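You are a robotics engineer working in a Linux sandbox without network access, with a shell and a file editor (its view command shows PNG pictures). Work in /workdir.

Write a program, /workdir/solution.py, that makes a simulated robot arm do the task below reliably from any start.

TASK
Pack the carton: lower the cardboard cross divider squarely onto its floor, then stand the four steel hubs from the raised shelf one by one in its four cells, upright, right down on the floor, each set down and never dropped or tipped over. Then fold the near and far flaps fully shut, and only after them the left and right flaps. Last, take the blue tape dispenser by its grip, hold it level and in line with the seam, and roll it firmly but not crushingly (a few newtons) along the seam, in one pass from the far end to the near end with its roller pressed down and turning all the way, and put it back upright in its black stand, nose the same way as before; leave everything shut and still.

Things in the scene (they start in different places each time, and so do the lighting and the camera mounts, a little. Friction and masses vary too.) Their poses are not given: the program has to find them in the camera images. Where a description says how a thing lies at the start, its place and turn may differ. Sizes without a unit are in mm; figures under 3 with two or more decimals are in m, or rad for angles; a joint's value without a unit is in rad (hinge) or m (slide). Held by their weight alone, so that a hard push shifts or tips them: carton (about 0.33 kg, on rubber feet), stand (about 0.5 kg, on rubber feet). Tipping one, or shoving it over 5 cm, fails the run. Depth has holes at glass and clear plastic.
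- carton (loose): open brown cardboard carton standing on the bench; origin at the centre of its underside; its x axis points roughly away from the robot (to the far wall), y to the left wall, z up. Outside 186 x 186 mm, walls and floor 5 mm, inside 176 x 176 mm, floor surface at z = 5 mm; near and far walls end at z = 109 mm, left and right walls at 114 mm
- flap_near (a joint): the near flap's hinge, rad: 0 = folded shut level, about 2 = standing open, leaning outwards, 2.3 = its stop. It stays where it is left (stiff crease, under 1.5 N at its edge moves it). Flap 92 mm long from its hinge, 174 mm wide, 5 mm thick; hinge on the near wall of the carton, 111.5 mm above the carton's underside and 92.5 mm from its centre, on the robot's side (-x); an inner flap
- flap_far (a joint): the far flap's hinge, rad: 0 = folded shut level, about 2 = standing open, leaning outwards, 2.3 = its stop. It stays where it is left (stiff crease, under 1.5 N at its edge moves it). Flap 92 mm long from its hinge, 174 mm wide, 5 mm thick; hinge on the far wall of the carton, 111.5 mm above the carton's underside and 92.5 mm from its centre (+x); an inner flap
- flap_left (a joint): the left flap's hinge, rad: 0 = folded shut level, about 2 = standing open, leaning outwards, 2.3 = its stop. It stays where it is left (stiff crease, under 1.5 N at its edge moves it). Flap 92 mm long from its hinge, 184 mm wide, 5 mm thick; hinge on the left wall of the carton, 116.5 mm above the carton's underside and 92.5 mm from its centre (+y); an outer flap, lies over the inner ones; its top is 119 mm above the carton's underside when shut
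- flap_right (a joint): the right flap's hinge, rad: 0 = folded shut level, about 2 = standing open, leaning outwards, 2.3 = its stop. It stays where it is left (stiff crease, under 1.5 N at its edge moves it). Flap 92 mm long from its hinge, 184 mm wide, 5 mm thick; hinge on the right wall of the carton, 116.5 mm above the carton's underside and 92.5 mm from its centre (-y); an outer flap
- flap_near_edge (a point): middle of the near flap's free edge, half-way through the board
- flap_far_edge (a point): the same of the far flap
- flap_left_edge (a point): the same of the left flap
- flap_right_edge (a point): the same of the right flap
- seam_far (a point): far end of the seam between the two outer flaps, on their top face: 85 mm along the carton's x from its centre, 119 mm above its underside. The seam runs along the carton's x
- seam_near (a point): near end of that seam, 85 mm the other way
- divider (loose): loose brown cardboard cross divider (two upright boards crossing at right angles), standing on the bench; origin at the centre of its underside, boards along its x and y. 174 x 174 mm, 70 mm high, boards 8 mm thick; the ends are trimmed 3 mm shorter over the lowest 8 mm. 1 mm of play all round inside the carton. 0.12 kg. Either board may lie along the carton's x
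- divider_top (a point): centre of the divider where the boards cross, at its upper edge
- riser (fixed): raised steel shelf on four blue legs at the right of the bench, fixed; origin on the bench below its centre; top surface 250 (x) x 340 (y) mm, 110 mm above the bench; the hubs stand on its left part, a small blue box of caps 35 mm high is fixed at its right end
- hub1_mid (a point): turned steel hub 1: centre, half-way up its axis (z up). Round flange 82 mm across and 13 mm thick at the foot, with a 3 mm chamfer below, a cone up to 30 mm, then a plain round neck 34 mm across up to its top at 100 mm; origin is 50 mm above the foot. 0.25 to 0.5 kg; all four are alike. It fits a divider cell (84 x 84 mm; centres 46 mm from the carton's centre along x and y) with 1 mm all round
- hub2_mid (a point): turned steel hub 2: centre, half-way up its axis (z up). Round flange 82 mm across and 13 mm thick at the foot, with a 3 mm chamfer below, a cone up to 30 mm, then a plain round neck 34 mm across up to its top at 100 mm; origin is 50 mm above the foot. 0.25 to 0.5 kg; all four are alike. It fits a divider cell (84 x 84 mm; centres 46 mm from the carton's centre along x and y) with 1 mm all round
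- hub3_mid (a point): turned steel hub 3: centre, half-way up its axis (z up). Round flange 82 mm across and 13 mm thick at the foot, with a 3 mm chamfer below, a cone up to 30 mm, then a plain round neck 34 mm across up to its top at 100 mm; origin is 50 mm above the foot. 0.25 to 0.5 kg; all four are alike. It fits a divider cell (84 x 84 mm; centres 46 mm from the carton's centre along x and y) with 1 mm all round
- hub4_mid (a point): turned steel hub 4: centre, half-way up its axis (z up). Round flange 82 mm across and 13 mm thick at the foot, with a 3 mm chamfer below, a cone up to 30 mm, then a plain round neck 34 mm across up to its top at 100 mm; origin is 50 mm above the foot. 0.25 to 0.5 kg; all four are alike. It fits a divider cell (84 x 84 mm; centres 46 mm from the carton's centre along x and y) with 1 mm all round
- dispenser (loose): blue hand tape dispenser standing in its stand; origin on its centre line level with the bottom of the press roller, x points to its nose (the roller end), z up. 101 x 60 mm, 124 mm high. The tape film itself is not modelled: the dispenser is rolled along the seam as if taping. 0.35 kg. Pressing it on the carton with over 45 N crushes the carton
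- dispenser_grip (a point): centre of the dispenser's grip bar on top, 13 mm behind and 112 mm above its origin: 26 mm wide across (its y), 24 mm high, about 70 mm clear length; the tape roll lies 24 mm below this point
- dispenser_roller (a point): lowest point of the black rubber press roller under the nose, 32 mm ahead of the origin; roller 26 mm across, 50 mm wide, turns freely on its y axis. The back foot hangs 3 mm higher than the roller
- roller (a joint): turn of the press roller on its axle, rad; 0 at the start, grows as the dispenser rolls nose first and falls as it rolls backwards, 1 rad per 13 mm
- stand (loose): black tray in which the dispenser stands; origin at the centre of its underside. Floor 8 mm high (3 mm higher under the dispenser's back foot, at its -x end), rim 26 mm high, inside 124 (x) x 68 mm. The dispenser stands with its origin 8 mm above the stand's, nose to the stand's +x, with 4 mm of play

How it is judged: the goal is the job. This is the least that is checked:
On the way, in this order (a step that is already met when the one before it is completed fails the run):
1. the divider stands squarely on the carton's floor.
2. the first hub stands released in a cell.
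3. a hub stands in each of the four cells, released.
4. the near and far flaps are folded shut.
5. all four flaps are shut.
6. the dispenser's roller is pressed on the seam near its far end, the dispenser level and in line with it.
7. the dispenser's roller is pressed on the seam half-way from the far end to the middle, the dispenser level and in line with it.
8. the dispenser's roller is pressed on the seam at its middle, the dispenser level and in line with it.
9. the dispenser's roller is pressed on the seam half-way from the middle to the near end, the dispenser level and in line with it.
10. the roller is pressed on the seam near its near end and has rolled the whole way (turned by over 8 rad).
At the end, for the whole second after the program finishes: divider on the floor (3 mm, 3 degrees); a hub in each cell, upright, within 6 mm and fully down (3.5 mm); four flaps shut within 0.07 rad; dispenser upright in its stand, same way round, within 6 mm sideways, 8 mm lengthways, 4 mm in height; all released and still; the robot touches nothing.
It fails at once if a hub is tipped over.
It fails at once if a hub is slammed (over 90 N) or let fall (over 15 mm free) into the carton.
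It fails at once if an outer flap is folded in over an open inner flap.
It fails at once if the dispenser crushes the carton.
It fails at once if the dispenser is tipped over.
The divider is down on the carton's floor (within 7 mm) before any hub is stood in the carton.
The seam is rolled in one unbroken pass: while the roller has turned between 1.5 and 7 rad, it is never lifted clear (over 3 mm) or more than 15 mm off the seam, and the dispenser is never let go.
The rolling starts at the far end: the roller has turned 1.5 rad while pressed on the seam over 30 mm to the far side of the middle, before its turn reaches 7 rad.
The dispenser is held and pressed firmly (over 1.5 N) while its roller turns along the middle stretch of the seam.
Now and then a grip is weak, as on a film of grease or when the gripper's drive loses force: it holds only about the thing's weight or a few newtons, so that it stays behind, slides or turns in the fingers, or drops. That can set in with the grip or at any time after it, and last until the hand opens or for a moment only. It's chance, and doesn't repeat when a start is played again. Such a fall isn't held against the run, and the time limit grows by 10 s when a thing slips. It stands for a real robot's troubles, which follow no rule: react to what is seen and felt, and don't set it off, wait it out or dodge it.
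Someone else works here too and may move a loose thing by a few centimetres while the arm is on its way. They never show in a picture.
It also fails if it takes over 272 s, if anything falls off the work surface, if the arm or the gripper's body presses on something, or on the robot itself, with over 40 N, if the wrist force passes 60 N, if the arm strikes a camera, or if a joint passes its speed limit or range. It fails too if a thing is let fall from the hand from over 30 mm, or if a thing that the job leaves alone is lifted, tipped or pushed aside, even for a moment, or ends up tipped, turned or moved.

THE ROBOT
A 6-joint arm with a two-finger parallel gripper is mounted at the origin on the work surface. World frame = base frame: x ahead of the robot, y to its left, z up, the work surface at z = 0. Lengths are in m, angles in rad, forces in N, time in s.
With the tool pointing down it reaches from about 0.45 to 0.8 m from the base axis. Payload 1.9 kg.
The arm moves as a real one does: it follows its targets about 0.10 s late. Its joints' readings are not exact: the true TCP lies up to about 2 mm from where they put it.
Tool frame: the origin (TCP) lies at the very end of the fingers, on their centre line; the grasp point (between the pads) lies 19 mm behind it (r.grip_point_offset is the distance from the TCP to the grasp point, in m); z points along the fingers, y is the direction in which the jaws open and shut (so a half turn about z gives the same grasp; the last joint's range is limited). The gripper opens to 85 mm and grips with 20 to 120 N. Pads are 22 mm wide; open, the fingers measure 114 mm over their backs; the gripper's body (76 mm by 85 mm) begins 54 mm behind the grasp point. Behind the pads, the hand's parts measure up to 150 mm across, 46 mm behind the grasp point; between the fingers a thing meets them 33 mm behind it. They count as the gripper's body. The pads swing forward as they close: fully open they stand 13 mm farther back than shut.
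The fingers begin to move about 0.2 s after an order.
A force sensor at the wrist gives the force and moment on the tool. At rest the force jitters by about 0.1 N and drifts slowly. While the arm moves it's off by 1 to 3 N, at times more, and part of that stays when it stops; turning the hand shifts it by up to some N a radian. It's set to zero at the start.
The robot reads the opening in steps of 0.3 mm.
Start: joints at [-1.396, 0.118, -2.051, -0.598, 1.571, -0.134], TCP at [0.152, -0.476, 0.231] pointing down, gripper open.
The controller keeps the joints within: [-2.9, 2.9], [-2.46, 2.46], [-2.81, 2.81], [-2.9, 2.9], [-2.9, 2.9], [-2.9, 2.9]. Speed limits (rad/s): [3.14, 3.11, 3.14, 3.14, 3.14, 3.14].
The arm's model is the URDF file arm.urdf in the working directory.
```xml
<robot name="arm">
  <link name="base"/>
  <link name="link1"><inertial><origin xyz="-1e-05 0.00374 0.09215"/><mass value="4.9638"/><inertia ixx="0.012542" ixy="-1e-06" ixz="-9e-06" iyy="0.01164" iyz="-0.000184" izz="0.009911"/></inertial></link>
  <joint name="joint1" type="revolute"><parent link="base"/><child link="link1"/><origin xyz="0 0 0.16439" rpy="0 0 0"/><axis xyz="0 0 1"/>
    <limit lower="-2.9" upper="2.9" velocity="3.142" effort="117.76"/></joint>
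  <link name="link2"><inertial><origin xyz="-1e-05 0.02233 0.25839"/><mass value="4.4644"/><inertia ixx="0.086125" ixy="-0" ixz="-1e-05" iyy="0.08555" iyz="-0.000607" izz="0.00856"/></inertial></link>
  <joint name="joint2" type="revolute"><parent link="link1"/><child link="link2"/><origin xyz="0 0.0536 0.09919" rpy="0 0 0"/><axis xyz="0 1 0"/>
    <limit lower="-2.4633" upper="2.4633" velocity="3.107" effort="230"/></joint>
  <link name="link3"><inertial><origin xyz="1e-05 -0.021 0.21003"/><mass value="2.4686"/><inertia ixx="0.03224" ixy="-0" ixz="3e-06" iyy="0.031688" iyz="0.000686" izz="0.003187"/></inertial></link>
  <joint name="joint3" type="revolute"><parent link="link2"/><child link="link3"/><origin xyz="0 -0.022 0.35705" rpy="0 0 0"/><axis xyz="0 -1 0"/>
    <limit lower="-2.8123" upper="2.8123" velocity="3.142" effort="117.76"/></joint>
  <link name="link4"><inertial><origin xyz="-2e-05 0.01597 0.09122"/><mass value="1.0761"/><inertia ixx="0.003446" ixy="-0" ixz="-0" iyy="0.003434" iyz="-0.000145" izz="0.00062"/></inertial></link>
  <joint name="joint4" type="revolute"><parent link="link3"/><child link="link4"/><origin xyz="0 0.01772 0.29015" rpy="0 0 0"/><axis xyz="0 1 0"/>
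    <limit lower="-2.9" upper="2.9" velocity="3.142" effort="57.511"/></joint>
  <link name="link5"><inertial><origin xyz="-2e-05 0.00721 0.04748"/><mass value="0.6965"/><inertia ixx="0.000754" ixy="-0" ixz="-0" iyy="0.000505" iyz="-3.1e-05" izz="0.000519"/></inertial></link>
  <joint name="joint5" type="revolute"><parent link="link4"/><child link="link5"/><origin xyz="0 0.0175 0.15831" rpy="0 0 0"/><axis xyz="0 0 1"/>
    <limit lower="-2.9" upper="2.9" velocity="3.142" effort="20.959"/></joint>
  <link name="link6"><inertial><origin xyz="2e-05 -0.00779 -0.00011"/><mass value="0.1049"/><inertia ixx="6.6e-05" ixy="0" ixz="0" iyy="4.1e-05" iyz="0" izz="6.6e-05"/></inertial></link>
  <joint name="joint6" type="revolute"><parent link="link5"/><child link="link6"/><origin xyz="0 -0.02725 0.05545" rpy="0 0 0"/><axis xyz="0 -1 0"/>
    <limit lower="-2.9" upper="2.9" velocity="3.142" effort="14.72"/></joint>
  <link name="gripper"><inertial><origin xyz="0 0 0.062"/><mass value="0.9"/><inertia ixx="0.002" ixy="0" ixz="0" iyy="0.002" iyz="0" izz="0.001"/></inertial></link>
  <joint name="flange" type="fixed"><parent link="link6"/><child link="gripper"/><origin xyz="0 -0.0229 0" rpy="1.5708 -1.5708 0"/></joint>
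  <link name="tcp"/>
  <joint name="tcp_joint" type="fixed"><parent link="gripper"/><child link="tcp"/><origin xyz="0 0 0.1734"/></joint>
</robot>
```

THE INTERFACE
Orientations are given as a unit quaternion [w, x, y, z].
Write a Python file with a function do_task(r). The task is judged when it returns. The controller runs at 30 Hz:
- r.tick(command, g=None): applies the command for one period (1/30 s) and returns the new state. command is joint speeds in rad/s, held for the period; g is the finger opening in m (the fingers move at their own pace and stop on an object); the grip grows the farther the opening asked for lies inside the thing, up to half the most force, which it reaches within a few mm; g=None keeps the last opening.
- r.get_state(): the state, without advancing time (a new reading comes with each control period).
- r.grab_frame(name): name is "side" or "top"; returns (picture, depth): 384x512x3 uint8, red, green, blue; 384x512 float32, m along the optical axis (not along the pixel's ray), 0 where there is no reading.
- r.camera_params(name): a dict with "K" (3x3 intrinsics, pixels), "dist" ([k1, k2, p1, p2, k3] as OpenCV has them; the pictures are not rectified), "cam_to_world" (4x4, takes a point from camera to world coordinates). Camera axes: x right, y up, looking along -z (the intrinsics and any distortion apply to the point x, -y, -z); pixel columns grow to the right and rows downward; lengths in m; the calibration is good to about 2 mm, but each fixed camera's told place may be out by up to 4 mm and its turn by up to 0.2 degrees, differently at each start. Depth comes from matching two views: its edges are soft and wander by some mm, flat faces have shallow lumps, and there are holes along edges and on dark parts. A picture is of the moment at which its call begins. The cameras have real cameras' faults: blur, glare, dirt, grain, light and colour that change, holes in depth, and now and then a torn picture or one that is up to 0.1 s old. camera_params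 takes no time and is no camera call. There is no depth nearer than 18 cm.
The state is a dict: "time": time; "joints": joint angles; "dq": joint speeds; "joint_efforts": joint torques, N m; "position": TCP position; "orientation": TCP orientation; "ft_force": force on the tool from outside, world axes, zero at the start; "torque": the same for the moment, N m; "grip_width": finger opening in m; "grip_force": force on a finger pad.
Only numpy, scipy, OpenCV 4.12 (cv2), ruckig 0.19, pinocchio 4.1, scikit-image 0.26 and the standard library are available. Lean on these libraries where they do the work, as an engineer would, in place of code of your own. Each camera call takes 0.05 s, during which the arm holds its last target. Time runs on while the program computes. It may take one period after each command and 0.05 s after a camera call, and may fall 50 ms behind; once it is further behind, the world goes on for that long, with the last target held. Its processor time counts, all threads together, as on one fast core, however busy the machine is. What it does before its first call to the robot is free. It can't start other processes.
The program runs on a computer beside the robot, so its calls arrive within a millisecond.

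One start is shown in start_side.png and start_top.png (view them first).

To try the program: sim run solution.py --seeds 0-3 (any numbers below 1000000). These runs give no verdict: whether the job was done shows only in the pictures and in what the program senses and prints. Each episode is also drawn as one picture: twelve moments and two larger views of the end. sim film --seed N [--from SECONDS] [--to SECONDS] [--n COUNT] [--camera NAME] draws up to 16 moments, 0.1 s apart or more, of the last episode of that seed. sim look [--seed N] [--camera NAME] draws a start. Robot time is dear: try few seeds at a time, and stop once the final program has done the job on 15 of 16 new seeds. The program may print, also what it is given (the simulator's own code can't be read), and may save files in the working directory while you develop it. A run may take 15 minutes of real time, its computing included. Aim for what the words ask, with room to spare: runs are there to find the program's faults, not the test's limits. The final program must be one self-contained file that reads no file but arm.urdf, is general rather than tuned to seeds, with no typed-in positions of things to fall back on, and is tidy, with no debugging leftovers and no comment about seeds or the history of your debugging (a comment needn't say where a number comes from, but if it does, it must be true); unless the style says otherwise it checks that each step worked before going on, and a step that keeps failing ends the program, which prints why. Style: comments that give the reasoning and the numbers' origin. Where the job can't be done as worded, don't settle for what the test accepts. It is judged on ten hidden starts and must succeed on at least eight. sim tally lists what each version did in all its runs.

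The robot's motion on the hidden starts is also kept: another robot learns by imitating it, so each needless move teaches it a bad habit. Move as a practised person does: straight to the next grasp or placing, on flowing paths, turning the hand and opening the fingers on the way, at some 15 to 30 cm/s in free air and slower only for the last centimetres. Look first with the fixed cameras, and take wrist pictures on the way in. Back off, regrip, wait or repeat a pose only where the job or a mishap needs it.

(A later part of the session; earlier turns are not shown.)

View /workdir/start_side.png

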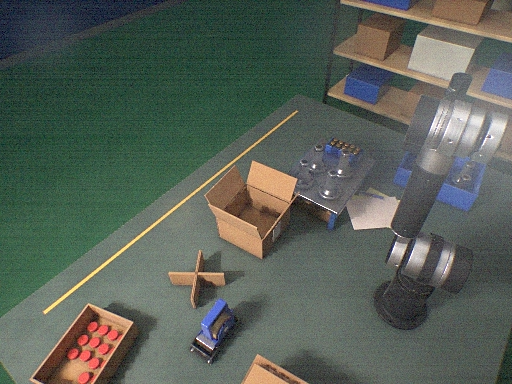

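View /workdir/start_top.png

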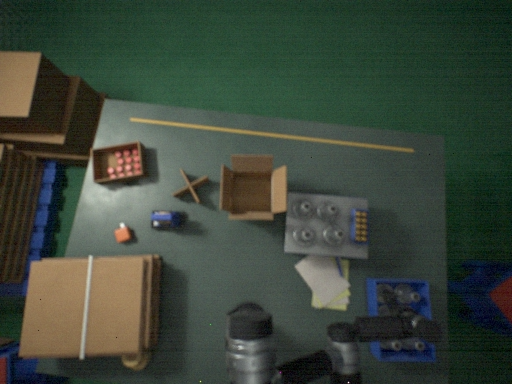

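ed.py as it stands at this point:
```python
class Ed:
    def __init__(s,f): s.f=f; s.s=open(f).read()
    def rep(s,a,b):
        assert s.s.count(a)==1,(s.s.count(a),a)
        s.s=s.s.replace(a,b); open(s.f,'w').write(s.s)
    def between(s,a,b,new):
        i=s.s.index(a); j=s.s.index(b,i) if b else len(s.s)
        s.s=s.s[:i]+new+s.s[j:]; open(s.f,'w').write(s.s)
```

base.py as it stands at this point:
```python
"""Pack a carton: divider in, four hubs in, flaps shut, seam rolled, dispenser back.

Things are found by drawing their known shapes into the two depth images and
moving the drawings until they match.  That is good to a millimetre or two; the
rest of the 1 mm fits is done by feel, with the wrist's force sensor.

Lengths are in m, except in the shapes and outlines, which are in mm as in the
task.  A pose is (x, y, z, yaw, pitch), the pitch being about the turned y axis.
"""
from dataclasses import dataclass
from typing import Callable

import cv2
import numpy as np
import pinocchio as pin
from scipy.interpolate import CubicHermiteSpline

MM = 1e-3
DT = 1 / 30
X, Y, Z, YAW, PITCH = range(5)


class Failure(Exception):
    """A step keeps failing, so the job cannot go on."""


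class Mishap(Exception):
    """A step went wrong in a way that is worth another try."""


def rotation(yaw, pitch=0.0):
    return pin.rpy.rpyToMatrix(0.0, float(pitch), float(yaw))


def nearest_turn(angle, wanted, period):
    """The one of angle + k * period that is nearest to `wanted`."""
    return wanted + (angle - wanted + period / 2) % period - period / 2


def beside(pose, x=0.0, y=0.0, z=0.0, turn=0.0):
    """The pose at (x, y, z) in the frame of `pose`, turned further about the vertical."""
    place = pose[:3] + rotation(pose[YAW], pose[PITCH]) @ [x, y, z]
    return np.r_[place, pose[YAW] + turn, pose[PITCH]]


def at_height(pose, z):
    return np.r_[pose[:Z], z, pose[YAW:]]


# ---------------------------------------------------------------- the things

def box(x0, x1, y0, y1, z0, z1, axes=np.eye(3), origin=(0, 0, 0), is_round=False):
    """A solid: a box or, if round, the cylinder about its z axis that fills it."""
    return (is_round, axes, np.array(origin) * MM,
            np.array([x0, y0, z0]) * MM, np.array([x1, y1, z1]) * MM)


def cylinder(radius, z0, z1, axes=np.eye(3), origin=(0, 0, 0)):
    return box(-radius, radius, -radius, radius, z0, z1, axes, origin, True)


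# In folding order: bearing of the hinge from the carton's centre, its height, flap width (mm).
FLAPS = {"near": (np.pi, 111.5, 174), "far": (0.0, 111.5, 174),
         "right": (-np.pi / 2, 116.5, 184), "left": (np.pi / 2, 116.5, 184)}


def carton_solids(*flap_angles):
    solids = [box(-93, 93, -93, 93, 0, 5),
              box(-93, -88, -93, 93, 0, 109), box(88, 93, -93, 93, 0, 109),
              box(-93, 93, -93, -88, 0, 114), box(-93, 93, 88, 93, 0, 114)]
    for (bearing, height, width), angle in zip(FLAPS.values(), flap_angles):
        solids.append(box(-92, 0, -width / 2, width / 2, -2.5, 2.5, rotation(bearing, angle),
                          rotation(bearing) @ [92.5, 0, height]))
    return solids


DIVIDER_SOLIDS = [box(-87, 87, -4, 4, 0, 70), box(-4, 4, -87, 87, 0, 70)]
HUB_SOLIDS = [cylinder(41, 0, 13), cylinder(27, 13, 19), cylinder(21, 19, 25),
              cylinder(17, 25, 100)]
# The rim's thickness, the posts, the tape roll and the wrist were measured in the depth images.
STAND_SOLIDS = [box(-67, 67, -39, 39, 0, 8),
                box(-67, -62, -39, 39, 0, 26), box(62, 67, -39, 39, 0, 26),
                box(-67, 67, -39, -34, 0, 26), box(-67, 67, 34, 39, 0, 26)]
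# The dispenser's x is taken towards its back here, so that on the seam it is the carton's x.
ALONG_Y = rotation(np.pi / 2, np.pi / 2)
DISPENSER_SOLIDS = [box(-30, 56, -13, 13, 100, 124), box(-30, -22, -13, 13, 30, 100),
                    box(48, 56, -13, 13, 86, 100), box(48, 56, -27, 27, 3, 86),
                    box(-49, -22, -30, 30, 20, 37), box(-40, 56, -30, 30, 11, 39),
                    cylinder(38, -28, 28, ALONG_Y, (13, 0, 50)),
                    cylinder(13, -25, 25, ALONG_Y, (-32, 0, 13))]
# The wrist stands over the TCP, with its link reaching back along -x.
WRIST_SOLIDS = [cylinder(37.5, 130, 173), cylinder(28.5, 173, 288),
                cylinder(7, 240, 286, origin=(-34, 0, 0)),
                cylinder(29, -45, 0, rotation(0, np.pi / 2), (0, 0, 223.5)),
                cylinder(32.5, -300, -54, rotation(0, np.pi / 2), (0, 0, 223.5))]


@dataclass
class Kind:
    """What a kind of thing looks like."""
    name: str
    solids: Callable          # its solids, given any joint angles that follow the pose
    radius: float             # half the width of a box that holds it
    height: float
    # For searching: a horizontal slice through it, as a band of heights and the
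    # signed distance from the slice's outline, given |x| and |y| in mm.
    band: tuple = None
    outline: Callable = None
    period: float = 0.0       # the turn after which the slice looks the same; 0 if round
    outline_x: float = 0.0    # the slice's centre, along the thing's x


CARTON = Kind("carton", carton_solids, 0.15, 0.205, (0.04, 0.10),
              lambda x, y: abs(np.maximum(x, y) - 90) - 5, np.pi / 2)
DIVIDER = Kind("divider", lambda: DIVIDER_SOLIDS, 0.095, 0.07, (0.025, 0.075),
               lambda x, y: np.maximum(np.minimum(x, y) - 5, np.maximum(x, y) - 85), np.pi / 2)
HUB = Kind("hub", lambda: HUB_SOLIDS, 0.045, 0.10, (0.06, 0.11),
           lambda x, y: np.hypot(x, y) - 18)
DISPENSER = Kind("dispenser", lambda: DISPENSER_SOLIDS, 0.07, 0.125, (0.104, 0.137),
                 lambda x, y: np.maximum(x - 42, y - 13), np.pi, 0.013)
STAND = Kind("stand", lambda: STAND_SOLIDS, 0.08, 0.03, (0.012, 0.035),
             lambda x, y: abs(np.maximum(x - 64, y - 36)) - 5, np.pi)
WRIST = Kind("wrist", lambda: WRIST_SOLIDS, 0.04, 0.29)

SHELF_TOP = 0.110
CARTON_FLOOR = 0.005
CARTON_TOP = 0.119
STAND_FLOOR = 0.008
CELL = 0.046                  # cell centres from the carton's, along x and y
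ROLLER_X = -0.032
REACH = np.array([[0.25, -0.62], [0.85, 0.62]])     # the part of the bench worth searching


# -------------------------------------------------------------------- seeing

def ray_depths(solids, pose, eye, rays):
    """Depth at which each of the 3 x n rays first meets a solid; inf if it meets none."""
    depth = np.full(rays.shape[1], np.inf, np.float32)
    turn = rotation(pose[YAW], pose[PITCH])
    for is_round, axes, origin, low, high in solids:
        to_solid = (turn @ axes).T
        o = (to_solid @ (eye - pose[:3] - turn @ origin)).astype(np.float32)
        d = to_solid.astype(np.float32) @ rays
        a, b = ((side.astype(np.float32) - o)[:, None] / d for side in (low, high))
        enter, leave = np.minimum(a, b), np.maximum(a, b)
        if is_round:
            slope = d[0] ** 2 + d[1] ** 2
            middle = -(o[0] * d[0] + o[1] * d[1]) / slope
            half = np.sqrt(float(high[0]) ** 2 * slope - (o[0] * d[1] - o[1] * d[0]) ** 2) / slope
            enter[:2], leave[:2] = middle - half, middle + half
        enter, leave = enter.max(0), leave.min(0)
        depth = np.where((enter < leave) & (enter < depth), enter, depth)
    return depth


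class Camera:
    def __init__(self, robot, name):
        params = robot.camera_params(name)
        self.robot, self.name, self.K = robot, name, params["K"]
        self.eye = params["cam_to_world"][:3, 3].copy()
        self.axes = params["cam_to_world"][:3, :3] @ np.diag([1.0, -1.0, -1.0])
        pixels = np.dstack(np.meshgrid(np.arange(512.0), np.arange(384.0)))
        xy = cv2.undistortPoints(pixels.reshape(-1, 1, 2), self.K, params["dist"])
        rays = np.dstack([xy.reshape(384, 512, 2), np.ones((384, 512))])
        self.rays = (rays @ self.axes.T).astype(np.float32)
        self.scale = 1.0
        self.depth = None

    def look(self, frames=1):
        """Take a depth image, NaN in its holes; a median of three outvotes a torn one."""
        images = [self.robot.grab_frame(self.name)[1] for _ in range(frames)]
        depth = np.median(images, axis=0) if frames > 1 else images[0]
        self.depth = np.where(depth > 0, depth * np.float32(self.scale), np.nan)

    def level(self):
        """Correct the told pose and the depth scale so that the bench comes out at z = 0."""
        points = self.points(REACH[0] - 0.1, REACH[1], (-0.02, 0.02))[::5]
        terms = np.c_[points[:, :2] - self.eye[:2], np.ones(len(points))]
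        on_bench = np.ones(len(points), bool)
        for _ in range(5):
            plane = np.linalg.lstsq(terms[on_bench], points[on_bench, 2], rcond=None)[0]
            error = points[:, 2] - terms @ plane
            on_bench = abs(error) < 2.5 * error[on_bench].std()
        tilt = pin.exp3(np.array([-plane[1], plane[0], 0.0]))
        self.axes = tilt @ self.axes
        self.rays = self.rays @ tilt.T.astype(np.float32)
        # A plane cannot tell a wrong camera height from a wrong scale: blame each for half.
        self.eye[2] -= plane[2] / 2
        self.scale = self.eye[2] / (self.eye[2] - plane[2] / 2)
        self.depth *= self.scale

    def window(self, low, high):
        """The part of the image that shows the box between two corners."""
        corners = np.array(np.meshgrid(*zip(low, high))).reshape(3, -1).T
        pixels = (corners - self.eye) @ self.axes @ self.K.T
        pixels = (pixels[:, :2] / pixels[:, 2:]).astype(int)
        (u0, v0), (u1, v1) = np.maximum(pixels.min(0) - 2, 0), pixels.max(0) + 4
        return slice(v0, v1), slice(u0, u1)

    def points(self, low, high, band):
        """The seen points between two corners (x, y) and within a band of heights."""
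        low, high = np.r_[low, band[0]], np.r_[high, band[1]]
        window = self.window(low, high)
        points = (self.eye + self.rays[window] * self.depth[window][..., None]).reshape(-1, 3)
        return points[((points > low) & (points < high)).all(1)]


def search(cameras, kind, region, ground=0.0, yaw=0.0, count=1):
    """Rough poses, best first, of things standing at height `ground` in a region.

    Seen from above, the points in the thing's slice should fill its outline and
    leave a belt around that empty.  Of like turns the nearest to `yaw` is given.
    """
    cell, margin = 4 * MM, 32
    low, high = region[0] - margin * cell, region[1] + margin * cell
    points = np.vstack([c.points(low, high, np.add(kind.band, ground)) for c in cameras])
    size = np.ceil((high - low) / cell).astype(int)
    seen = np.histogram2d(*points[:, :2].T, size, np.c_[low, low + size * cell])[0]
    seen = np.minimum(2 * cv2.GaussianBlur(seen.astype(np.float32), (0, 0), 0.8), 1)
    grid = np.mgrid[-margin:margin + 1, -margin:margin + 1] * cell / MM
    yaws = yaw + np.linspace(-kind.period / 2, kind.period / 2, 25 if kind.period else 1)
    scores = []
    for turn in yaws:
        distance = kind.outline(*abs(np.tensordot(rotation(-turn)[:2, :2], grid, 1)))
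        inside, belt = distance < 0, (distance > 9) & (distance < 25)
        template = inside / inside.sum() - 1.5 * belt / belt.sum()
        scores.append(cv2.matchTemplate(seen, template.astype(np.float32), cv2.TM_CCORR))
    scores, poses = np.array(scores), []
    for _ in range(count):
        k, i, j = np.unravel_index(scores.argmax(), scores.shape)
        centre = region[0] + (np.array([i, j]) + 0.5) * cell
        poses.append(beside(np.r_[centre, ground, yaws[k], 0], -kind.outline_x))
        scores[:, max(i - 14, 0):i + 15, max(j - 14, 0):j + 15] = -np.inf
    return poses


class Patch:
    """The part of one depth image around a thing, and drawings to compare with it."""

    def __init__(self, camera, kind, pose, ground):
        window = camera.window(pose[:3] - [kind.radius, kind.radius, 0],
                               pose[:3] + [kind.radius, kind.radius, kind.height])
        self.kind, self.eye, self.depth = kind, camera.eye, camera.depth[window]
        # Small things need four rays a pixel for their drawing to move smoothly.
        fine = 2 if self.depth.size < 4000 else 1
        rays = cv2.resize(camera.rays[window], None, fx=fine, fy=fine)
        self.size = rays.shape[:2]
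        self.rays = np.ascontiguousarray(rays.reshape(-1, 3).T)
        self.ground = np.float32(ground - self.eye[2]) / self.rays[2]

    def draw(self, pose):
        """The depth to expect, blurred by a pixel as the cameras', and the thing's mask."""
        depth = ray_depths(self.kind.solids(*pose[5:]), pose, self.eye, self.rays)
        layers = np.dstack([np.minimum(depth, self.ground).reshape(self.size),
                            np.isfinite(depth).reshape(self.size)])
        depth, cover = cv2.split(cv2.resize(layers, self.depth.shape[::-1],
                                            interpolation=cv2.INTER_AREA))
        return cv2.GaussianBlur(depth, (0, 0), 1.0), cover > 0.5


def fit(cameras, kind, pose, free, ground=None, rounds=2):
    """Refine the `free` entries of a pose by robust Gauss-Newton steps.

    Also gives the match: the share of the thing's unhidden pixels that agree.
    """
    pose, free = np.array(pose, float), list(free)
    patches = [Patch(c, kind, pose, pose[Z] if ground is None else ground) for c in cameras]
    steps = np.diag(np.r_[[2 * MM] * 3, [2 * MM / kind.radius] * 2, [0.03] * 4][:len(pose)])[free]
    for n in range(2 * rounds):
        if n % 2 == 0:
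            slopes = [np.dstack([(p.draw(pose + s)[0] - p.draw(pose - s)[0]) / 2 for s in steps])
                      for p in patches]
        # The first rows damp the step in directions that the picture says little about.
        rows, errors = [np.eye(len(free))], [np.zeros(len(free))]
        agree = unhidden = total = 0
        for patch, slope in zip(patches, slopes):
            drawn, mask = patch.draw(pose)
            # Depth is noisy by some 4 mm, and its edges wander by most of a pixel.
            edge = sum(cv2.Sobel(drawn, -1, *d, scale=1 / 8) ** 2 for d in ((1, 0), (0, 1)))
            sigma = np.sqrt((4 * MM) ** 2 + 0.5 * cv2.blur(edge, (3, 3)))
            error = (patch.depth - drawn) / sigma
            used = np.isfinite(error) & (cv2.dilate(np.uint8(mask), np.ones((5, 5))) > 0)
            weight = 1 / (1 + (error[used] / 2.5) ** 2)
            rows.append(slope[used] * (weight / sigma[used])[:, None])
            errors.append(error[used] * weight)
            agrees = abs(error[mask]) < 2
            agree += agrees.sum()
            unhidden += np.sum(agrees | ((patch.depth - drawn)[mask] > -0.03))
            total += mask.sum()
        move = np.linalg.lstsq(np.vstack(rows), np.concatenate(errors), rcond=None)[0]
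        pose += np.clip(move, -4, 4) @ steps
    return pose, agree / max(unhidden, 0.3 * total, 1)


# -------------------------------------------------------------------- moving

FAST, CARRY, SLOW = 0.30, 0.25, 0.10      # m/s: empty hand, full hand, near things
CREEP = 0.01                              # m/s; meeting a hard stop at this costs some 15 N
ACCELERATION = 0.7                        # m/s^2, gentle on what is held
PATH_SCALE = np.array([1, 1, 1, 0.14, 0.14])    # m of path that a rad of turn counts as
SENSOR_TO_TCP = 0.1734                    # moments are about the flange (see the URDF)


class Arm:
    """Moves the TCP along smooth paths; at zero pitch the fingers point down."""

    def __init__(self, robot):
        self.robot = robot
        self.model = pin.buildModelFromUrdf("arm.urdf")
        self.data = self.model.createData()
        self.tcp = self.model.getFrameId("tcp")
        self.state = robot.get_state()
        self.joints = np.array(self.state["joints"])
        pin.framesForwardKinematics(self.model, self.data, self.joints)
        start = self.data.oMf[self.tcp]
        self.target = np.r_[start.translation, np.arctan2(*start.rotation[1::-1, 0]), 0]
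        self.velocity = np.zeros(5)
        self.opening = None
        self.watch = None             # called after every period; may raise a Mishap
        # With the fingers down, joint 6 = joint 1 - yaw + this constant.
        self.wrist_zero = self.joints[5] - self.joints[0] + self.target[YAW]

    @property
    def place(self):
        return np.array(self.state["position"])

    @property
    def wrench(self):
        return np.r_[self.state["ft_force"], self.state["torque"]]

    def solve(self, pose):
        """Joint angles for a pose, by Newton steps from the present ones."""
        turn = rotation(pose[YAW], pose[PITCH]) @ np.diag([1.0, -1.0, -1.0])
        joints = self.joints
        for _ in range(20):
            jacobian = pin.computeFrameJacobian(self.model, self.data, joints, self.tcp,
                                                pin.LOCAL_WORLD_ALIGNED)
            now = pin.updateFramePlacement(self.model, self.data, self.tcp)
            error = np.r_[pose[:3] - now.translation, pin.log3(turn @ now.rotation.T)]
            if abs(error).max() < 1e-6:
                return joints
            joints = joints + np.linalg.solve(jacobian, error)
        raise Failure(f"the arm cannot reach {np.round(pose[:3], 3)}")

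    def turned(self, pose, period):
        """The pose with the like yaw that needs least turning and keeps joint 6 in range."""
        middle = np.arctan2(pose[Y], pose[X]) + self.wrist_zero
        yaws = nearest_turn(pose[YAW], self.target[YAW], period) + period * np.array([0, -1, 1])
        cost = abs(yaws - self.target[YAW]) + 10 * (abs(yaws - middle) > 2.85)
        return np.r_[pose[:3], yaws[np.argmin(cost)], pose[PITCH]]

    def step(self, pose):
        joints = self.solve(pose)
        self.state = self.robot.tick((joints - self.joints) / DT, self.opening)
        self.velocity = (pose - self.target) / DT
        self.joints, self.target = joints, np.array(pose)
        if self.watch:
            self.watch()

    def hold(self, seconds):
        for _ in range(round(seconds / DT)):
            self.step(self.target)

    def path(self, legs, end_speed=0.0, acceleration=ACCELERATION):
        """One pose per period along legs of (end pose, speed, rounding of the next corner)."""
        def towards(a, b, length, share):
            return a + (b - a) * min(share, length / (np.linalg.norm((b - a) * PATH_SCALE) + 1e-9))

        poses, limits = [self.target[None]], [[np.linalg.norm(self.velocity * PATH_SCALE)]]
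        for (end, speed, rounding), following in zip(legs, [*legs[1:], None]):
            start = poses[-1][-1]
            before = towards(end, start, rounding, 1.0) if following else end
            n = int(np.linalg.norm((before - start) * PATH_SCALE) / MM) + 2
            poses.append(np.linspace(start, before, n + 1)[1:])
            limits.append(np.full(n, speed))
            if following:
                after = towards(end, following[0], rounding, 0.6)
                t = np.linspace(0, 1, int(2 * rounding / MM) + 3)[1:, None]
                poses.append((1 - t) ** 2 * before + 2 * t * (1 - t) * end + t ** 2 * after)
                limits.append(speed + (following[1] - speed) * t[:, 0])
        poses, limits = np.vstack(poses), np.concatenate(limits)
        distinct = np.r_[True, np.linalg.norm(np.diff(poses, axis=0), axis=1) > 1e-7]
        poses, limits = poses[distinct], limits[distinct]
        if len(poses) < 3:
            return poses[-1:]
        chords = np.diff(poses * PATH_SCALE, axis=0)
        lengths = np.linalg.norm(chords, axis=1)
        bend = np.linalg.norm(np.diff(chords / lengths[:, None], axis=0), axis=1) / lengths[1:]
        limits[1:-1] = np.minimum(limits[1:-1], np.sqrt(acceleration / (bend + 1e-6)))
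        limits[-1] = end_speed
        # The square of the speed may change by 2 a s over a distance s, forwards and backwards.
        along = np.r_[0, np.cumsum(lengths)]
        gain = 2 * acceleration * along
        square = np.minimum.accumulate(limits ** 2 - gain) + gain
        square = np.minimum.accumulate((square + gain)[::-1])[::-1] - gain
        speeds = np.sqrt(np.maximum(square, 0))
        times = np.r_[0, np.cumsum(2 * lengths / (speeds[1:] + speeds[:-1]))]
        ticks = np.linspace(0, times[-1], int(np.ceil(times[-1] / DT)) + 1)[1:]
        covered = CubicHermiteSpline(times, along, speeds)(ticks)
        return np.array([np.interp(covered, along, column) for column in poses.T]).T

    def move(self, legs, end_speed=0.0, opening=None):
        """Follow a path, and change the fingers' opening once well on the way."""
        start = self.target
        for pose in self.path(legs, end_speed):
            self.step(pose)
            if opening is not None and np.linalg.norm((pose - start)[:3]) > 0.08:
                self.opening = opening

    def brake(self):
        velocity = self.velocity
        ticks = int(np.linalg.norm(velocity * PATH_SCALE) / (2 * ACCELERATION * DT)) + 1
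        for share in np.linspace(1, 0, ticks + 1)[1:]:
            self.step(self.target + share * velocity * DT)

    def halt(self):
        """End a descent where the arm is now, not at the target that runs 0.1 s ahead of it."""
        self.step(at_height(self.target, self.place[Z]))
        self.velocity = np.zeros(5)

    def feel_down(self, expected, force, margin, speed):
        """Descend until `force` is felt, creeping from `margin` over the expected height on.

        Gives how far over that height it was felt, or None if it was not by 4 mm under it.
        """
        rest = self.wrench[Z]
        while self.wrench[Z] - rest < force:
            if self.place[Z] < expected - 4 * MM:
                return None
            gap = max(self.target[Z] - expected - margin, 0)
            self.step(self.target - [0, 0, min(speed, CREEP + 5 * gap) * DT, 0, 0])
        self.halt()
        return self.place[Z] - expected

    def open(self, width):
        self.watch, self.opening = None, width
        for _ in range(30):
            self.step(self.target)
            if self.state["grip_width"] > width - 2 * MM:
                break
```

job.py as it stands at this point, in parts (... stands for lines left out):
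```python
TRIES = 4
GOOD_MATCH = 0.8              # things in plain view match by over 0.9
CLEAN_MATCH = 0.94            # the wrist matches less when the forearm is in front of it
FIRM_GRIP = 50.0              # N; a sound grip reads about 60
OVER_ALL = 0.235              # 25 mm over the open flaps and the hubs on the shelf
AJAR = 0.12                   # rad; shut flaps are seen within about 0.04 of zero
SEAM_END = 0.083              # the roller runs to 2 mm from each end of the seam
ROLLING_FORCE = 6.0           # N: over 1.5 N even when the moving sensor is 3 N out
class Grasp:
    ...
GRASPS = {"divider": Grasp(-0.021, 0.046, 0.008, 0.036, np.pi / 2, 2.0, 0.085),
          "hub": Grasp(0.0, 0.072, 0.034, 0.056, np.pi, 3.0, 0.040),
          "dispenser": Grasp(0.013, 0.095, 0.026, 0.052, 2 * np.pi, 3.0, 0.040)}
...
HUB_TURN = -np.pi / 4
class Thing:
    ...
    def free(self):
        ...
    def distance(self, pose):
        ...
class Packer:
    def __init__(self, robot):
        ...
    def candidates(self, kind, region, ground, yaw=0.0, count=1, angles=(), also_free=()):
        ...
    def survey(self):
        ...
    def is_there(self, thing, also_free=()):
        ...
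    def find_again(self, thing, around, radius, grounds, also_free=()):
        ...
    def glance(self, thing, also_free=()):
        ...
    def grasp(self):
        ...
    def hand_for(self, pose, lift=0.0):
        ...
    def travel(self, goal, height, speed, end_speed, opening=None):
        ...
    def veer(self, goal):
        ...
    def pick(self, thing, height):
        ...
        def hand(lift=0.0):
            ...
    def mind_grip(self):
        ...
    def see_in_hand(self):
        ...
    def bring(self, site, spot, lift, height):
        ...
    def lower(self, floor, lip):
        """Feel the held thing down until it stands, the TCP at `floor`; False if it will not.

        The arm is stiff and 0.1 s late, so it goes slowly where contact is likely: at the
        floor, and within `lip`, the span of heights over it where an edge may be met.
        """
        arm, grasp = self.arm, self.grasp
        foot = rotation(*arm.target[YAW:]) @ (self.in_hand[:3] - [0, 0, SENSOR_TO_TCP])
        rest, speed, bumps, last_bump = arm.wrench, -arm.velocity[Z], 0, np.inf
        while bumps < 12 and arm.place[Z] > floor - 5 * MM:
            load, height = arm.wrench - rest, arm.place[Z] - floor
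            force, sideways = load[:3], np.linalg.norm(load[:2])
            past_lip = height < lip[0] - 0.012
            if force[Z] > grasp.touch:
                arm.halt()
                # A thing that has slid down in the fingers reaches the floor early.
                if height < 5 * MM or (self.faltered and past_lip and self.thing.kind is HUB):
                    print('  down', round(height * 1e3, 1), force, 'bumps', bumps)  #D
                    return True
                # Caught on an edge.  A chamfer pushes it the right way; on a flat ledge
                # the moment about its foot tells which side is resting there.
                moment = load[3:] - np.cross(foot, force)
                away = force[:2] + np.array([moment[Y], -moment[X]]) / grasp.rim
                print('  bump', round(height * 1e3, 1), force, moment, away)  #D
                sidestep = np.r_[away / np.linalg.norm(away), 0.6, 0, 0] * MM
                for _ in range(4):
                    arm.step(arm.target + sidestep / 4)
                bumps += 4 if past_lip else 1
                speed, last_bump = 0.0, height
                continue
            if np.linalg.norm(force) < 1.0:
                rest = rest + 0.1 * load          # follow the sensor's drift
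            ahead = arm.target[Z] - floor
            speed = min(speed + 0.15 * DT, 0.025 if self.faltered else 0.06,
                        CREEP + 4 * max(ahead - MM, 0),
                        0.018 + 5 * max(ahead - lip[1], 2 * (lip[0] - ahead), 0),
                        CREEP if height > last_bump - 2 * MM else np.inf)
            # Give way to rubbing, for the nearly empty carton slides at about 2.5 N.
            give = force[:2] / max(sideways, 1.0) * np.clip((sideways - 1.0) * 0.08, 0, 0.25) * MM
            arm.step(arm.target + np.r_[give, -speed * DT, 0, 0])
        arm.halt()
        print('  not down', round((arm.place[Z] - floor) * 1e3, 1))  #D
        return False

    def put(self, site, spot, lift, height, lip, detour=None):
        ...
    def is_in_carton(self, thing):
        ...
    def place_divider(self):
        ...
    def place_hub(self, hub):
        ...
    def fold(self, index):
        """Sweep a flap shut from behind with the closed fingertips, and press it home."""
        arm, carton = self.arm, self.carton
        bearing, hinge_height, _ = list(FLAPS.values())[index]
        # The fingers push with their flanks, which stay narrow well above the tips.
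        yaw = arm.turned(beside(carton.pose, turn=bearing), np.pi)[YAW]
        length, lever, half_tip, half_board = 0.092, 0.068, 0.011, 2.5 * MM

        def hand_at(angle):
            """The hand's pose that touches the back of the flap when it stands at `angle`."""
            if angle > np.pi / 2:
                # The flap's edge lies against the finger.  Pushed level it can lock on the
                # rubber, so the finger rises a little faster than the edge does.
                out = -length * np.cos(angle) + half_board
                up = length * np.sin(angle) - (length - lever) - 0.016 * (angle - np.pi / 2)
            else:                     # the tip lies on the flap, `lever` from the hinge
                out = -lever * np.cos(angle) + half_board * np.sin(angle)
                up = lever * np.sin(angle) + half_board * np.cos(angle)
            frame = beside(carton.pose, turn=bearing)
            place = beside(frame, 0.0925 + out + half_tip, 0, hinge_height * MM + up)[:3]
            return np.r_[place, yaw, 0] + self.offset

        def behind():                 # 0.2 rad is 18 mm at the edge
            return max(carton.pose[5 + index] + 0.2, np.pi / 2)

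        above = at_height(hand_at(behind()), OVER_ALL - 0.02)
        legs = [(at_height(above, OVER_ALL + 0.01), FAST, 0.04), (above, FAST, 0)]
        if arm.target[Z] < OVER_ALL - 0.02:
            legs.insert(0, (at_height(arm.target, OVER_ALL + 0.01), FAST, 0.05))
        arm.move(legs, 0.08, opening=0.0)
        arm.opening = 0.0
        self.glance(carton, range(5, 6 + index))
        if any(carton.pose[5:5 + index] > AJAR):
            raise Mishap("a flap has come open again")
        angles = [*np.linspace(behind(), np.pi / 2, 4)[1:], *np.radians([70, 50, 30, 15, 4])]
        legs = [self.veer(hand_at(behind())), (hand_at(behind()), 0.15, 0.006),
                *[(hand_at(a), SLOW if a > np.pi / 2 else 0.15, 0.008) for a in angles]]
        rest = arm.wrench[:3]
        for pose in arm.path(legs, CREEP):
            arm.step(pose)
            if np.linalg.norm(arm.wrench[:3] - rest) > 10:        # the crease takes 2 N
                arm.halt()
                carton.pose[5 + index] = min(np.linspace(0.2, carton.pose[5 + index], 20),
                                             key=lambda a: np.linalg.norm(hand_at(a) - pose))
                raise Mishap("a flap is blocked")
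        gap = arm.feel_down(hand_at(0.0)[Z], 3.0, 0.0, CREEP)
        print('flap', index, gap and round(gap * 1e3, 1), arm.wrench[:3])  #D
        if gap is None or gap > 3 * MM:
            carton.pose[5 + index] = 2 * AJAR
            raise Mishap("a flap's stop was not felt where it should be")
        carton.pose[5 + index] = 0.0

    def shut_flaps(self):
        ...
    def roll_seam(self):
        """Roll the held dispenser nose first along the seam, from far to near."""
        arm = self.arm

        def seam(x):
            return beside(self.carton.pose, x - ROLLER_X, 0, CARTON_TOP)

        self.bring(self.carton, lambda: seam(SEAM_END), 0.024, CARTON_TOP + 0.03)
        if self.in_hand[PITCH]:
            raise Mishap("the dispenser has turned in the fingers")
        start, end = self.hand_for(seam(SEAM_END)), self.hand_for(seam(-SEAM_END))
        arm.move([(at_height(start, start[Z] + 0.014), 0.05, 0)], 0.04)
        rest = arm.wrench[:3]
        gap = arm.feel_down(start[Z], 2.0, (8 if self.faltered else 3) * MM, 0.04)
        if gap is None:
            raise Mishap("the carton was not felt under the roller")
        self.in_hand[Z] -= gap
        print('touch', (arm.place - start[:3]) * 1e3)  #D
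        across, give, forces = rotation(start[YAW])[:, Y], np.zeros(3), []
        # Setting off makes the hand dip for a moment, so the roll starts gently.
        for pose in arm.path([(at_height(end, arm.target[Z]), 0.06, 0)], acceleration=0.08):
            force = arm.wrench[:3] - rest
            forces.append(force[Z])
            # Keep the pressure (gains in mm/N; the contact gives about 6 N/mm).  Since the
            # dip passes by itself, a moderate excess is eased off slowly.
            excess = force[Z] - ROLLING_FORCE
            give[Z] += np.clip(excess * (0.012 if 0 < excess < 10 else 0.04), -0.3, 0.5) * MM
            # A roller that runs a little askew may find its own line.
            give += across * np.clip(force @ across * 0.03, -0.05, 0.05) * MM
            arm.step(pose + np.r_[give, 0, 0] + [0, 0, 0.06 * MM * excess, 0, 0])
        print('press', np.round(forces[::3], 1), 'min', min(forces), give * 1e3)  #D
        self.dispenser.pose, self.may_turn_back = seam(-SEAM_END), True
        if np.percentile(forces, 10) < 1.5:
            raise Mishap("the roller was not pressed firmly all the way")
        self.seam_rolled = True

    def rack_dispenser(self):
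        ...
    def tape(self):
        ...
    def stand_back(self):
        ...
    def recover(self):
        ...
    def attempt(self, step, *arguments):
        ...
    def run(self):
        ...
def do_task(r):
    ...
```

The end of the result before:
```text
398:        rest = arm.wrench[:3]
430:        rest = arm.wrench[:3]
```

```bash
cd /workdir; python3 - <<'E'
from ed import Ed
b=Ed('base.py'); j=Ed('job.py')
b.rep('''        rest = self.wrench[Z]
        while self.wrench[Z] - rest < force:
''','''        self.unloaded = self.wrench
        while self.load()[Z] < force:
''')
b.rep('''    def solve(self, pose):''','''    def load(self):
        """The wrench from contact.  Small readings are the sensor's drift, and are zeroed out."""
        load = self.wrench - self.unloaded
        if np.linalg.norm(load[:3]) < 1.5:
            self.unloaded = self.unloaded + 0.12 * load
        return load

    def solve(self, pose):''')
b.rep('''        self.watch = None             #''','''        self.unloaded = self.wrench   # what the sensor reads without contact
        self.watch = None             #''')
j.rep('''        rest, speed, bumps, last_bump = arm.wrench, -arm.velocity[Z], 0, np.inf
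''','''        arm.unloaded = arm.wrench
        speed, bumps, last_bump = -arm.velocity[Z], 0, np.inf
''')
j.rep('load, height = arm.wrench - rest,','load, height = arm.load(),')
j.between("            if np.linalg.norm(force) < 1.0:","            ahead =","")
j.rep('''        rest = arm.wrench[:3]
        gap = arm.feel_down(start''','''        gap = arm.feel_down(start''')
j.rep("force = arm.wrench[:3] - rest\n            forces","force = (arm.wrench - arm.unloaded)[:3]\n            forces")
j.rep('TRIES = 4','TRIES = 5')
E
cat > inj.py <<'E'

# fault injection for testing the recoveries
_tick=_R.tick; _P=[]; _done=set()
_pi=Packer.__init__
def _pinit(s,r):
    _pi(s,r); _P.append(s)
    s.hubs[0].pose[:2]+=[.02,-.02]; s.carton.pose[:2]+=[-.02,.015]
    s.dispenser.pose[:2]+=[.018,.02]; s.stand.pose[:2]+=[.018,.02]
Packer.__init__=_pinit
_rs=Packer.roll_seam
def _roll(s):
    _rs(s); s.stand.pose[:2]+=[-.02,.015]
Packer.roll_seam=_roll
_S={'grips':0,'was':False,'mode':None,'n':0}
PLAN={1:'blip',3:'weak',5:'drop',8:'dropcell',9:'weak',10:'weakroll'}
def tick(s,c,g=None):
    p=_P[0] if _P else None
    holding=bool(p and p.arm.watch)
    if holding and not _S['was']:
        _S['grips']+=1; _S['mode']=PLAN.get(_S['grips']); _S['n']=0; _S['z']=p.arm.target[2]; print('INJECT',_S['grips'],_S['mode'])
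    _S['was']=holding; _S['n']+=1; m=_S['mode'] if holding else None
    if m=='drop' and p.arm.place[2]>_S['z']+.002 and _S['n']<14: g=.045
    if m=='drop' and _S['n']<=1: g=.045
    if m=='dropcell' and p.arm.place[2]<.086: g=.040; _S.setdefault('t',_S['n'])
    st=dict(_tick(s,c,g))
    if m=='blip' and 12<_S['n']<16: st['grip_force']=30.
    if m=='weak' and _S['n']>4: st['grip_force']=20.
    if m=='weakroll' and p.arm.place[2]<.216 and p.thing.distance(p.arm.target)>.1: _S['on']=1
    if m=='weakroll' and _S.get('on'): st['grip_force']=20.
    if m=='drop' and _S['n']>14 or m=='dropcell' and _S['n']>_S.get('t',1e9)+8: st['grip_width']=0.
    return st
_R.tick=tick
E
rm -f data/run_*; cat base.py job.py log.py inj.py > devi.py; sim run devi.py --seeds 12 > outi.txt; grep -v "wrist \[" outi.txt | cut -c1-220
```

```text
seed 12: stopped at 124.98 s: the program stopped with an error, or used up its computing time (124.98 s, 0.25 s of it while the program computed)
  peaks (forces smoothed over 0.04 s; joint_speed as a share of its limit): {'wrist_N': 14.01, 'joint_speed': 0.65}
  printed:
    Traceback (most recent call last):
      File "/workdir/devi.py", line 1011, in do_task
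        _pk.dump(dict(L=np.array(R.L),F=R.F,C=R.C),open('data/run_%d.pkl'%(_tm.time()*1000),'wb'))
        ~~~~~~~~^^^^^^^^^^^^^^^^^^^^^^^^^^^^^^^^^^^^^^^^^^^^^^^^^^^^^^^^^^^^^^^^^^^^^^^^^^^^^^^^^^
    OSError: [Errno 27] File too large
    0.0   cand carton [585.64 -16.06   0.  ] [-0.09  0.    2.09  1.87  1.98  2.04] 0.99
    0.0   cand divider [403.45 345.17   0.  ] [0.2 0. ] 1.0
    0.0   cand dispenser [570.75 320.83   8.  ] [-1.58  0.  ] 0.99
    0.0   cand hub [ 507.79 -393.29  110.  ] [0. 0.] 0.98
    0.0   cand hub [ 407.49 -260.23  110.  ] [0. 0.] 0.99
    0.0   cand hub [ 512.44 -269.43  110.  ] [0. 0.] 0.99
    0.0   cand hub [ 400.69 -398.67  110.  ] [0. 0.] 0.98
    4.5   check divider [-0.46  0.01  0.15] [] 0.95
    5.4 gripped divider 6.5 59
    5.4 INJECT 1 blip
    8.5   check carton [ 11.2  -12.16  -0.11] [2.09 1.87 1.98 2.04] 0.64
    8.7   cand carton [584.86 -15.88   0.  ] [-0.09  0.    2.09  1.87  1.98  2.04] 0.98
    8.7 The carton has been moved.
    8.7   pitch 1.1 1 faltered True
    8.7   in hand divider [-0.09 -1.34  3.21] 0.0 0.93 world [-1.32  0.21] 59
    8.7 Mishap: the divider has shifted in the fingers.
    11.8   pitch 0.4 1 faltered True
    11.8   in hand divider [ 0.5   0.01 -2.06] 0.0 0.95 world [ 0.11 -0.48] 59
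    15.7   check divider [ 0.62 -0.48  0.02] [] 0.94
    16.2   check divider [-0.16  0.93  0.31] [] 0.94
    17.3 gripped divider 6.5 60
    17.3 INJECT 2 None
    20.5   check carton [ 0.32 -0.02  0.44] [2.09 1.87 1.98 2.04] 0.97
    20.5   pitch 0.4 1 faltered False
    20.5   in hand divider [-1.8  -1.16  0.81] 0.0 0.92 world [-1.   1.9] 59
    23.9   down 3.9 [-1.68  0.31  2.19] bumps 0
    23.9   ended off [0.01 0.  ]
    26.5   check hub [ 1.22 -0.46  0.  ] [] 0.99
    27.5 gripped hub 32.3 61
    27.5 INJECT 3 weak
    27.9 Mishap: the grip on the hub is weak.
    29.2   pitch 2.3 1 faltered True
    29.2   in hand hub [-2.02  1.85 -1.22] 0.0 0.98 world [-2.02  1.85] 20
    33.3   check hub [ 0.5  -2.24  0.  ] [] 0.94
    34.5   check hub [-0.52 -0.47  0.  ] [] 0.95
    35.5 gripped hub 32.3 61
    35.5 INJECT 4 None
    35.9 Mishap: the grip on the hub is weak.
    36.0 Mishap: the hub slipped out of the fingers.
    36.6   check hub [-3.08  0.28  0.  ] [] 0.96
    37.1   check hub [ 0.73 -1.11  0.  ] [] 0.97
    38.2 gripped hub 32.5 61
    38.2 INJECT 5 drop
    38.7 Mishap: the hub slipped out of the fingers.
    39.4   check hub [10.62 -1.09  0.  ] [] 0.94
    39.9   cand hub [ 400.88 -398.22  109.99] [0. 0.] 0.99
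    39.9   cand hub [ 522.63 -273.94  109.53] [0. 0.] 1.0
    39.9   cand hub [ 407.27 -259.98  109.69] [0. 0.] 1.0
    39.9   cand hub [ 507.85 -392.93  110.17] [0. 0.] 0.98
    41.1   check hub [-0.18  1.63  0.  ] [] 0.98
    42.1 gripped hub 32.5 61
    42.1 INJECT 6 None
    44.5   check carton [ 0.24  0.28 -0.39] [2.09 1.87 1.98 2.04] 0.94
    44.5   pitch -2.5 1 faltered False
    44.5   in hand hub [ 1.23 -0.85 -0.35] 0.0 1.0 world [ 0.15 -1.49] 60
    47.6   down -0.0 [ 0.42 -1.18  3.32] bumps 0
    47.6   ended off [0.02 0.01]
    50.4   check hub [ 1.13 -1.88  0.  ] [] 0.97
    51.4 gripped hub 32.3 60
    51.4 INJECT 7 None
    53.8   check carton [ 0.4  -0.21  0.69] [2.09 1.87 1.98 2.04] 0.94
    53.8   pitch -1.7 1 faltered False
    53.8   in hand hub [-0.23 -0.43 -0.79] 0.0 1.0 world [-0.48 -0.11] 60
    56.8   down 1.0 [-1.46 -1.94  4.49] bumps 0
    56.8   ended off [ 0.01 -0.02]
    59.8   check hub [-18.8   16.11   0.  ] [] 0.91
    60.0   cand hub [ 508.32 -393.09  110.  ] [0. 0.] 0.99
    60.0   cand hub [ 450.78 -474.92  110.  ] [0. 0.] 0.3
    60.0   cand hub [ 532.07 -481.15  110.  ] [0. 0.] 0.19
    60.0   cand hub [ 590.8  -343.77  110.  ] [0. 0.] 0.05
    60.0 The hub has been moved.
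    61.5 gripped hub 32.3 61
    61.5 INJECT 8 dropcell
    61.9 Mishap: the hub slipped out of the fingers.
    62.6   check hub [-1.41 -0.64  0.  ] [] 0.98
    63.1   check hub [ 0.67 -0.16  0.  ] [] 0.97
    64.2 gripped hub 32.5 62
    64.2 INJECT 9 weak
    64.6 Mishap: the grip on the hub is weak.
    66.0   pitch 2.2 1 faltered True
    66.0   in hand hub [ 0.43 -1.39  0.91] 0.0 0.98 world [ 0.43 -1.39] 20
    70.0   check hub [-0.51  0.97  0.  ] [] 0.91
    71.2   check hub [-0.88 -1.35  0.  ] [] 0.97
    72.2 gripped hub 32.5 61
    72.2 INJECT 10 weakroll
    74.7   check carton [-0.7   0.29 -0.37] [2.09 1.87 1.98 2.04] 0.95
    74.7   pitch -0.8 1 faltered False
    74.7   in hand hub [-0.78 -0.71 -0.72] 0.0 1.0 world [-1.05  0.13] 60
    79.2   down -0.1 [-1.57 -0.69  4.27] bumps 0
    79.2   ended off [ 0.01 -0.01]
    82.1   check hub [0.93 0.06 0.  ] [] 0.97
    83.1 gripped hub 32.3 62
    83.1 INJECT 11 None
    85.7   check carton [ 0.57 -0.17 -0.27] [2.09 1.87 1.98 2.04] 0.94
    85.7   pitch -2.9 1 faltered False
    85.7   in hand hub [-1.36  0.13 -0.16] 0.0 1.0 world [-0.78  1.12] 61
    87.2   bump 67.3 [-0.21 -0.88  3.81] [ 0.12  0.   -0.  ] [-0.1  -3.97]
    87.4   bump 66.7 [0.99 0.25 5.78] [ 0.31 -0.03 -0.03] [ 0.17 -7.42]
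    89.7   down 0.6 [-0.23 -1.53  4.12] bumps 2
    89.7   ended off [ 0.71 -1.18]
    91.7   check carton [ 0.15 -0.41 -0.03] [2.15 1.87 1.98 2.04] 0.97
    94.5 flap 0 0.3 [-8.08  1.26 13.01]
    96.2   check carton [-0.2   0.17 -0.05] [0.01 1.88 1.98 2.04] 0.98
    98.6 flap 1 0.4 [-7.48  1.53  9.5 ]
    100.6   check carton [-0.3   0.32  0.68] [-0.   -0.02  2.    2.04] 0.99
    103.1 flap 2 0.5 [-8.65  1.77 11.67]
    104.9   check carton [-0.19 -0.25 -0.46] [ 0.01 -0.   -0.    2.03] 0.99
    107.5 flap 3 0.5 [-8.95  0.62 11.53]
    110.0   check dispenser [-9.32 -7.18 -6.96] [] 0.44
    110.1   cand dispenser [570.23 321.11   8.  ] [-1.57  0.  ] 0.98
    110.1 The dispenser has been moved.
    111.6 gripped dispenser 25.0 63
    111.6 INJECT 12 None
    114.5   check carton [0.52 0.23 0.16] [ 0.01 -0.   -0.    0.  ] 0.99
    114.5   pitch 0.2 1 faltered False
    114.5   in hand dispenser [-0.61  1.73  1.87] 0.0 0.93 world [-0.46  1.78] 63
    115.8 touch [ 0.53 -0.46 -0.75]
    119.3 press [ 3.7  3.7  7.6 10.2  9.   8.8  8.1  8.8  8.2  6.6  6.   4.3  3.9  4.4  4.4  4.6  5.5  6.1  5.6  5.8  6.1  6.4  6.6  7.2  7.3  6.3  6.   7.   6.5  7.3  6.1  5.9  5.8  6.3  6.4  6. ] min 3.522678797799054 
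    121.7   check stand [ 6.85 -5.16  1.31] [] 0.41
    121.8   cand stand [570.41 320.17   0.  ] [-1.58  0.  ] 0.87
    121.8 The stand has been moved.
    121.8   pitch -0.8 1 faltered False
    121.8   in hand dispenser [-0.71 -1.81 -0.74] 0.0 0.95 world [-1.81  0.7 ] 62
    124.0   down 0.4 [-0.91 -0.9   4.17] bumps 0
    124.0   ended off [-0.02 -0.  ]
    124.9   check dispenser [ 0.24 -0.64  2.08] [] 0.98
    124.9   check carton [ 0.49 -0.29 -0.1 ] [ 0.01 -0.   -0.    0.01] 0.8
    124.9 Packed, shut and taped.
seed 12 drawn, picture: /workdir/pics/film_29_12.png
1 run
```

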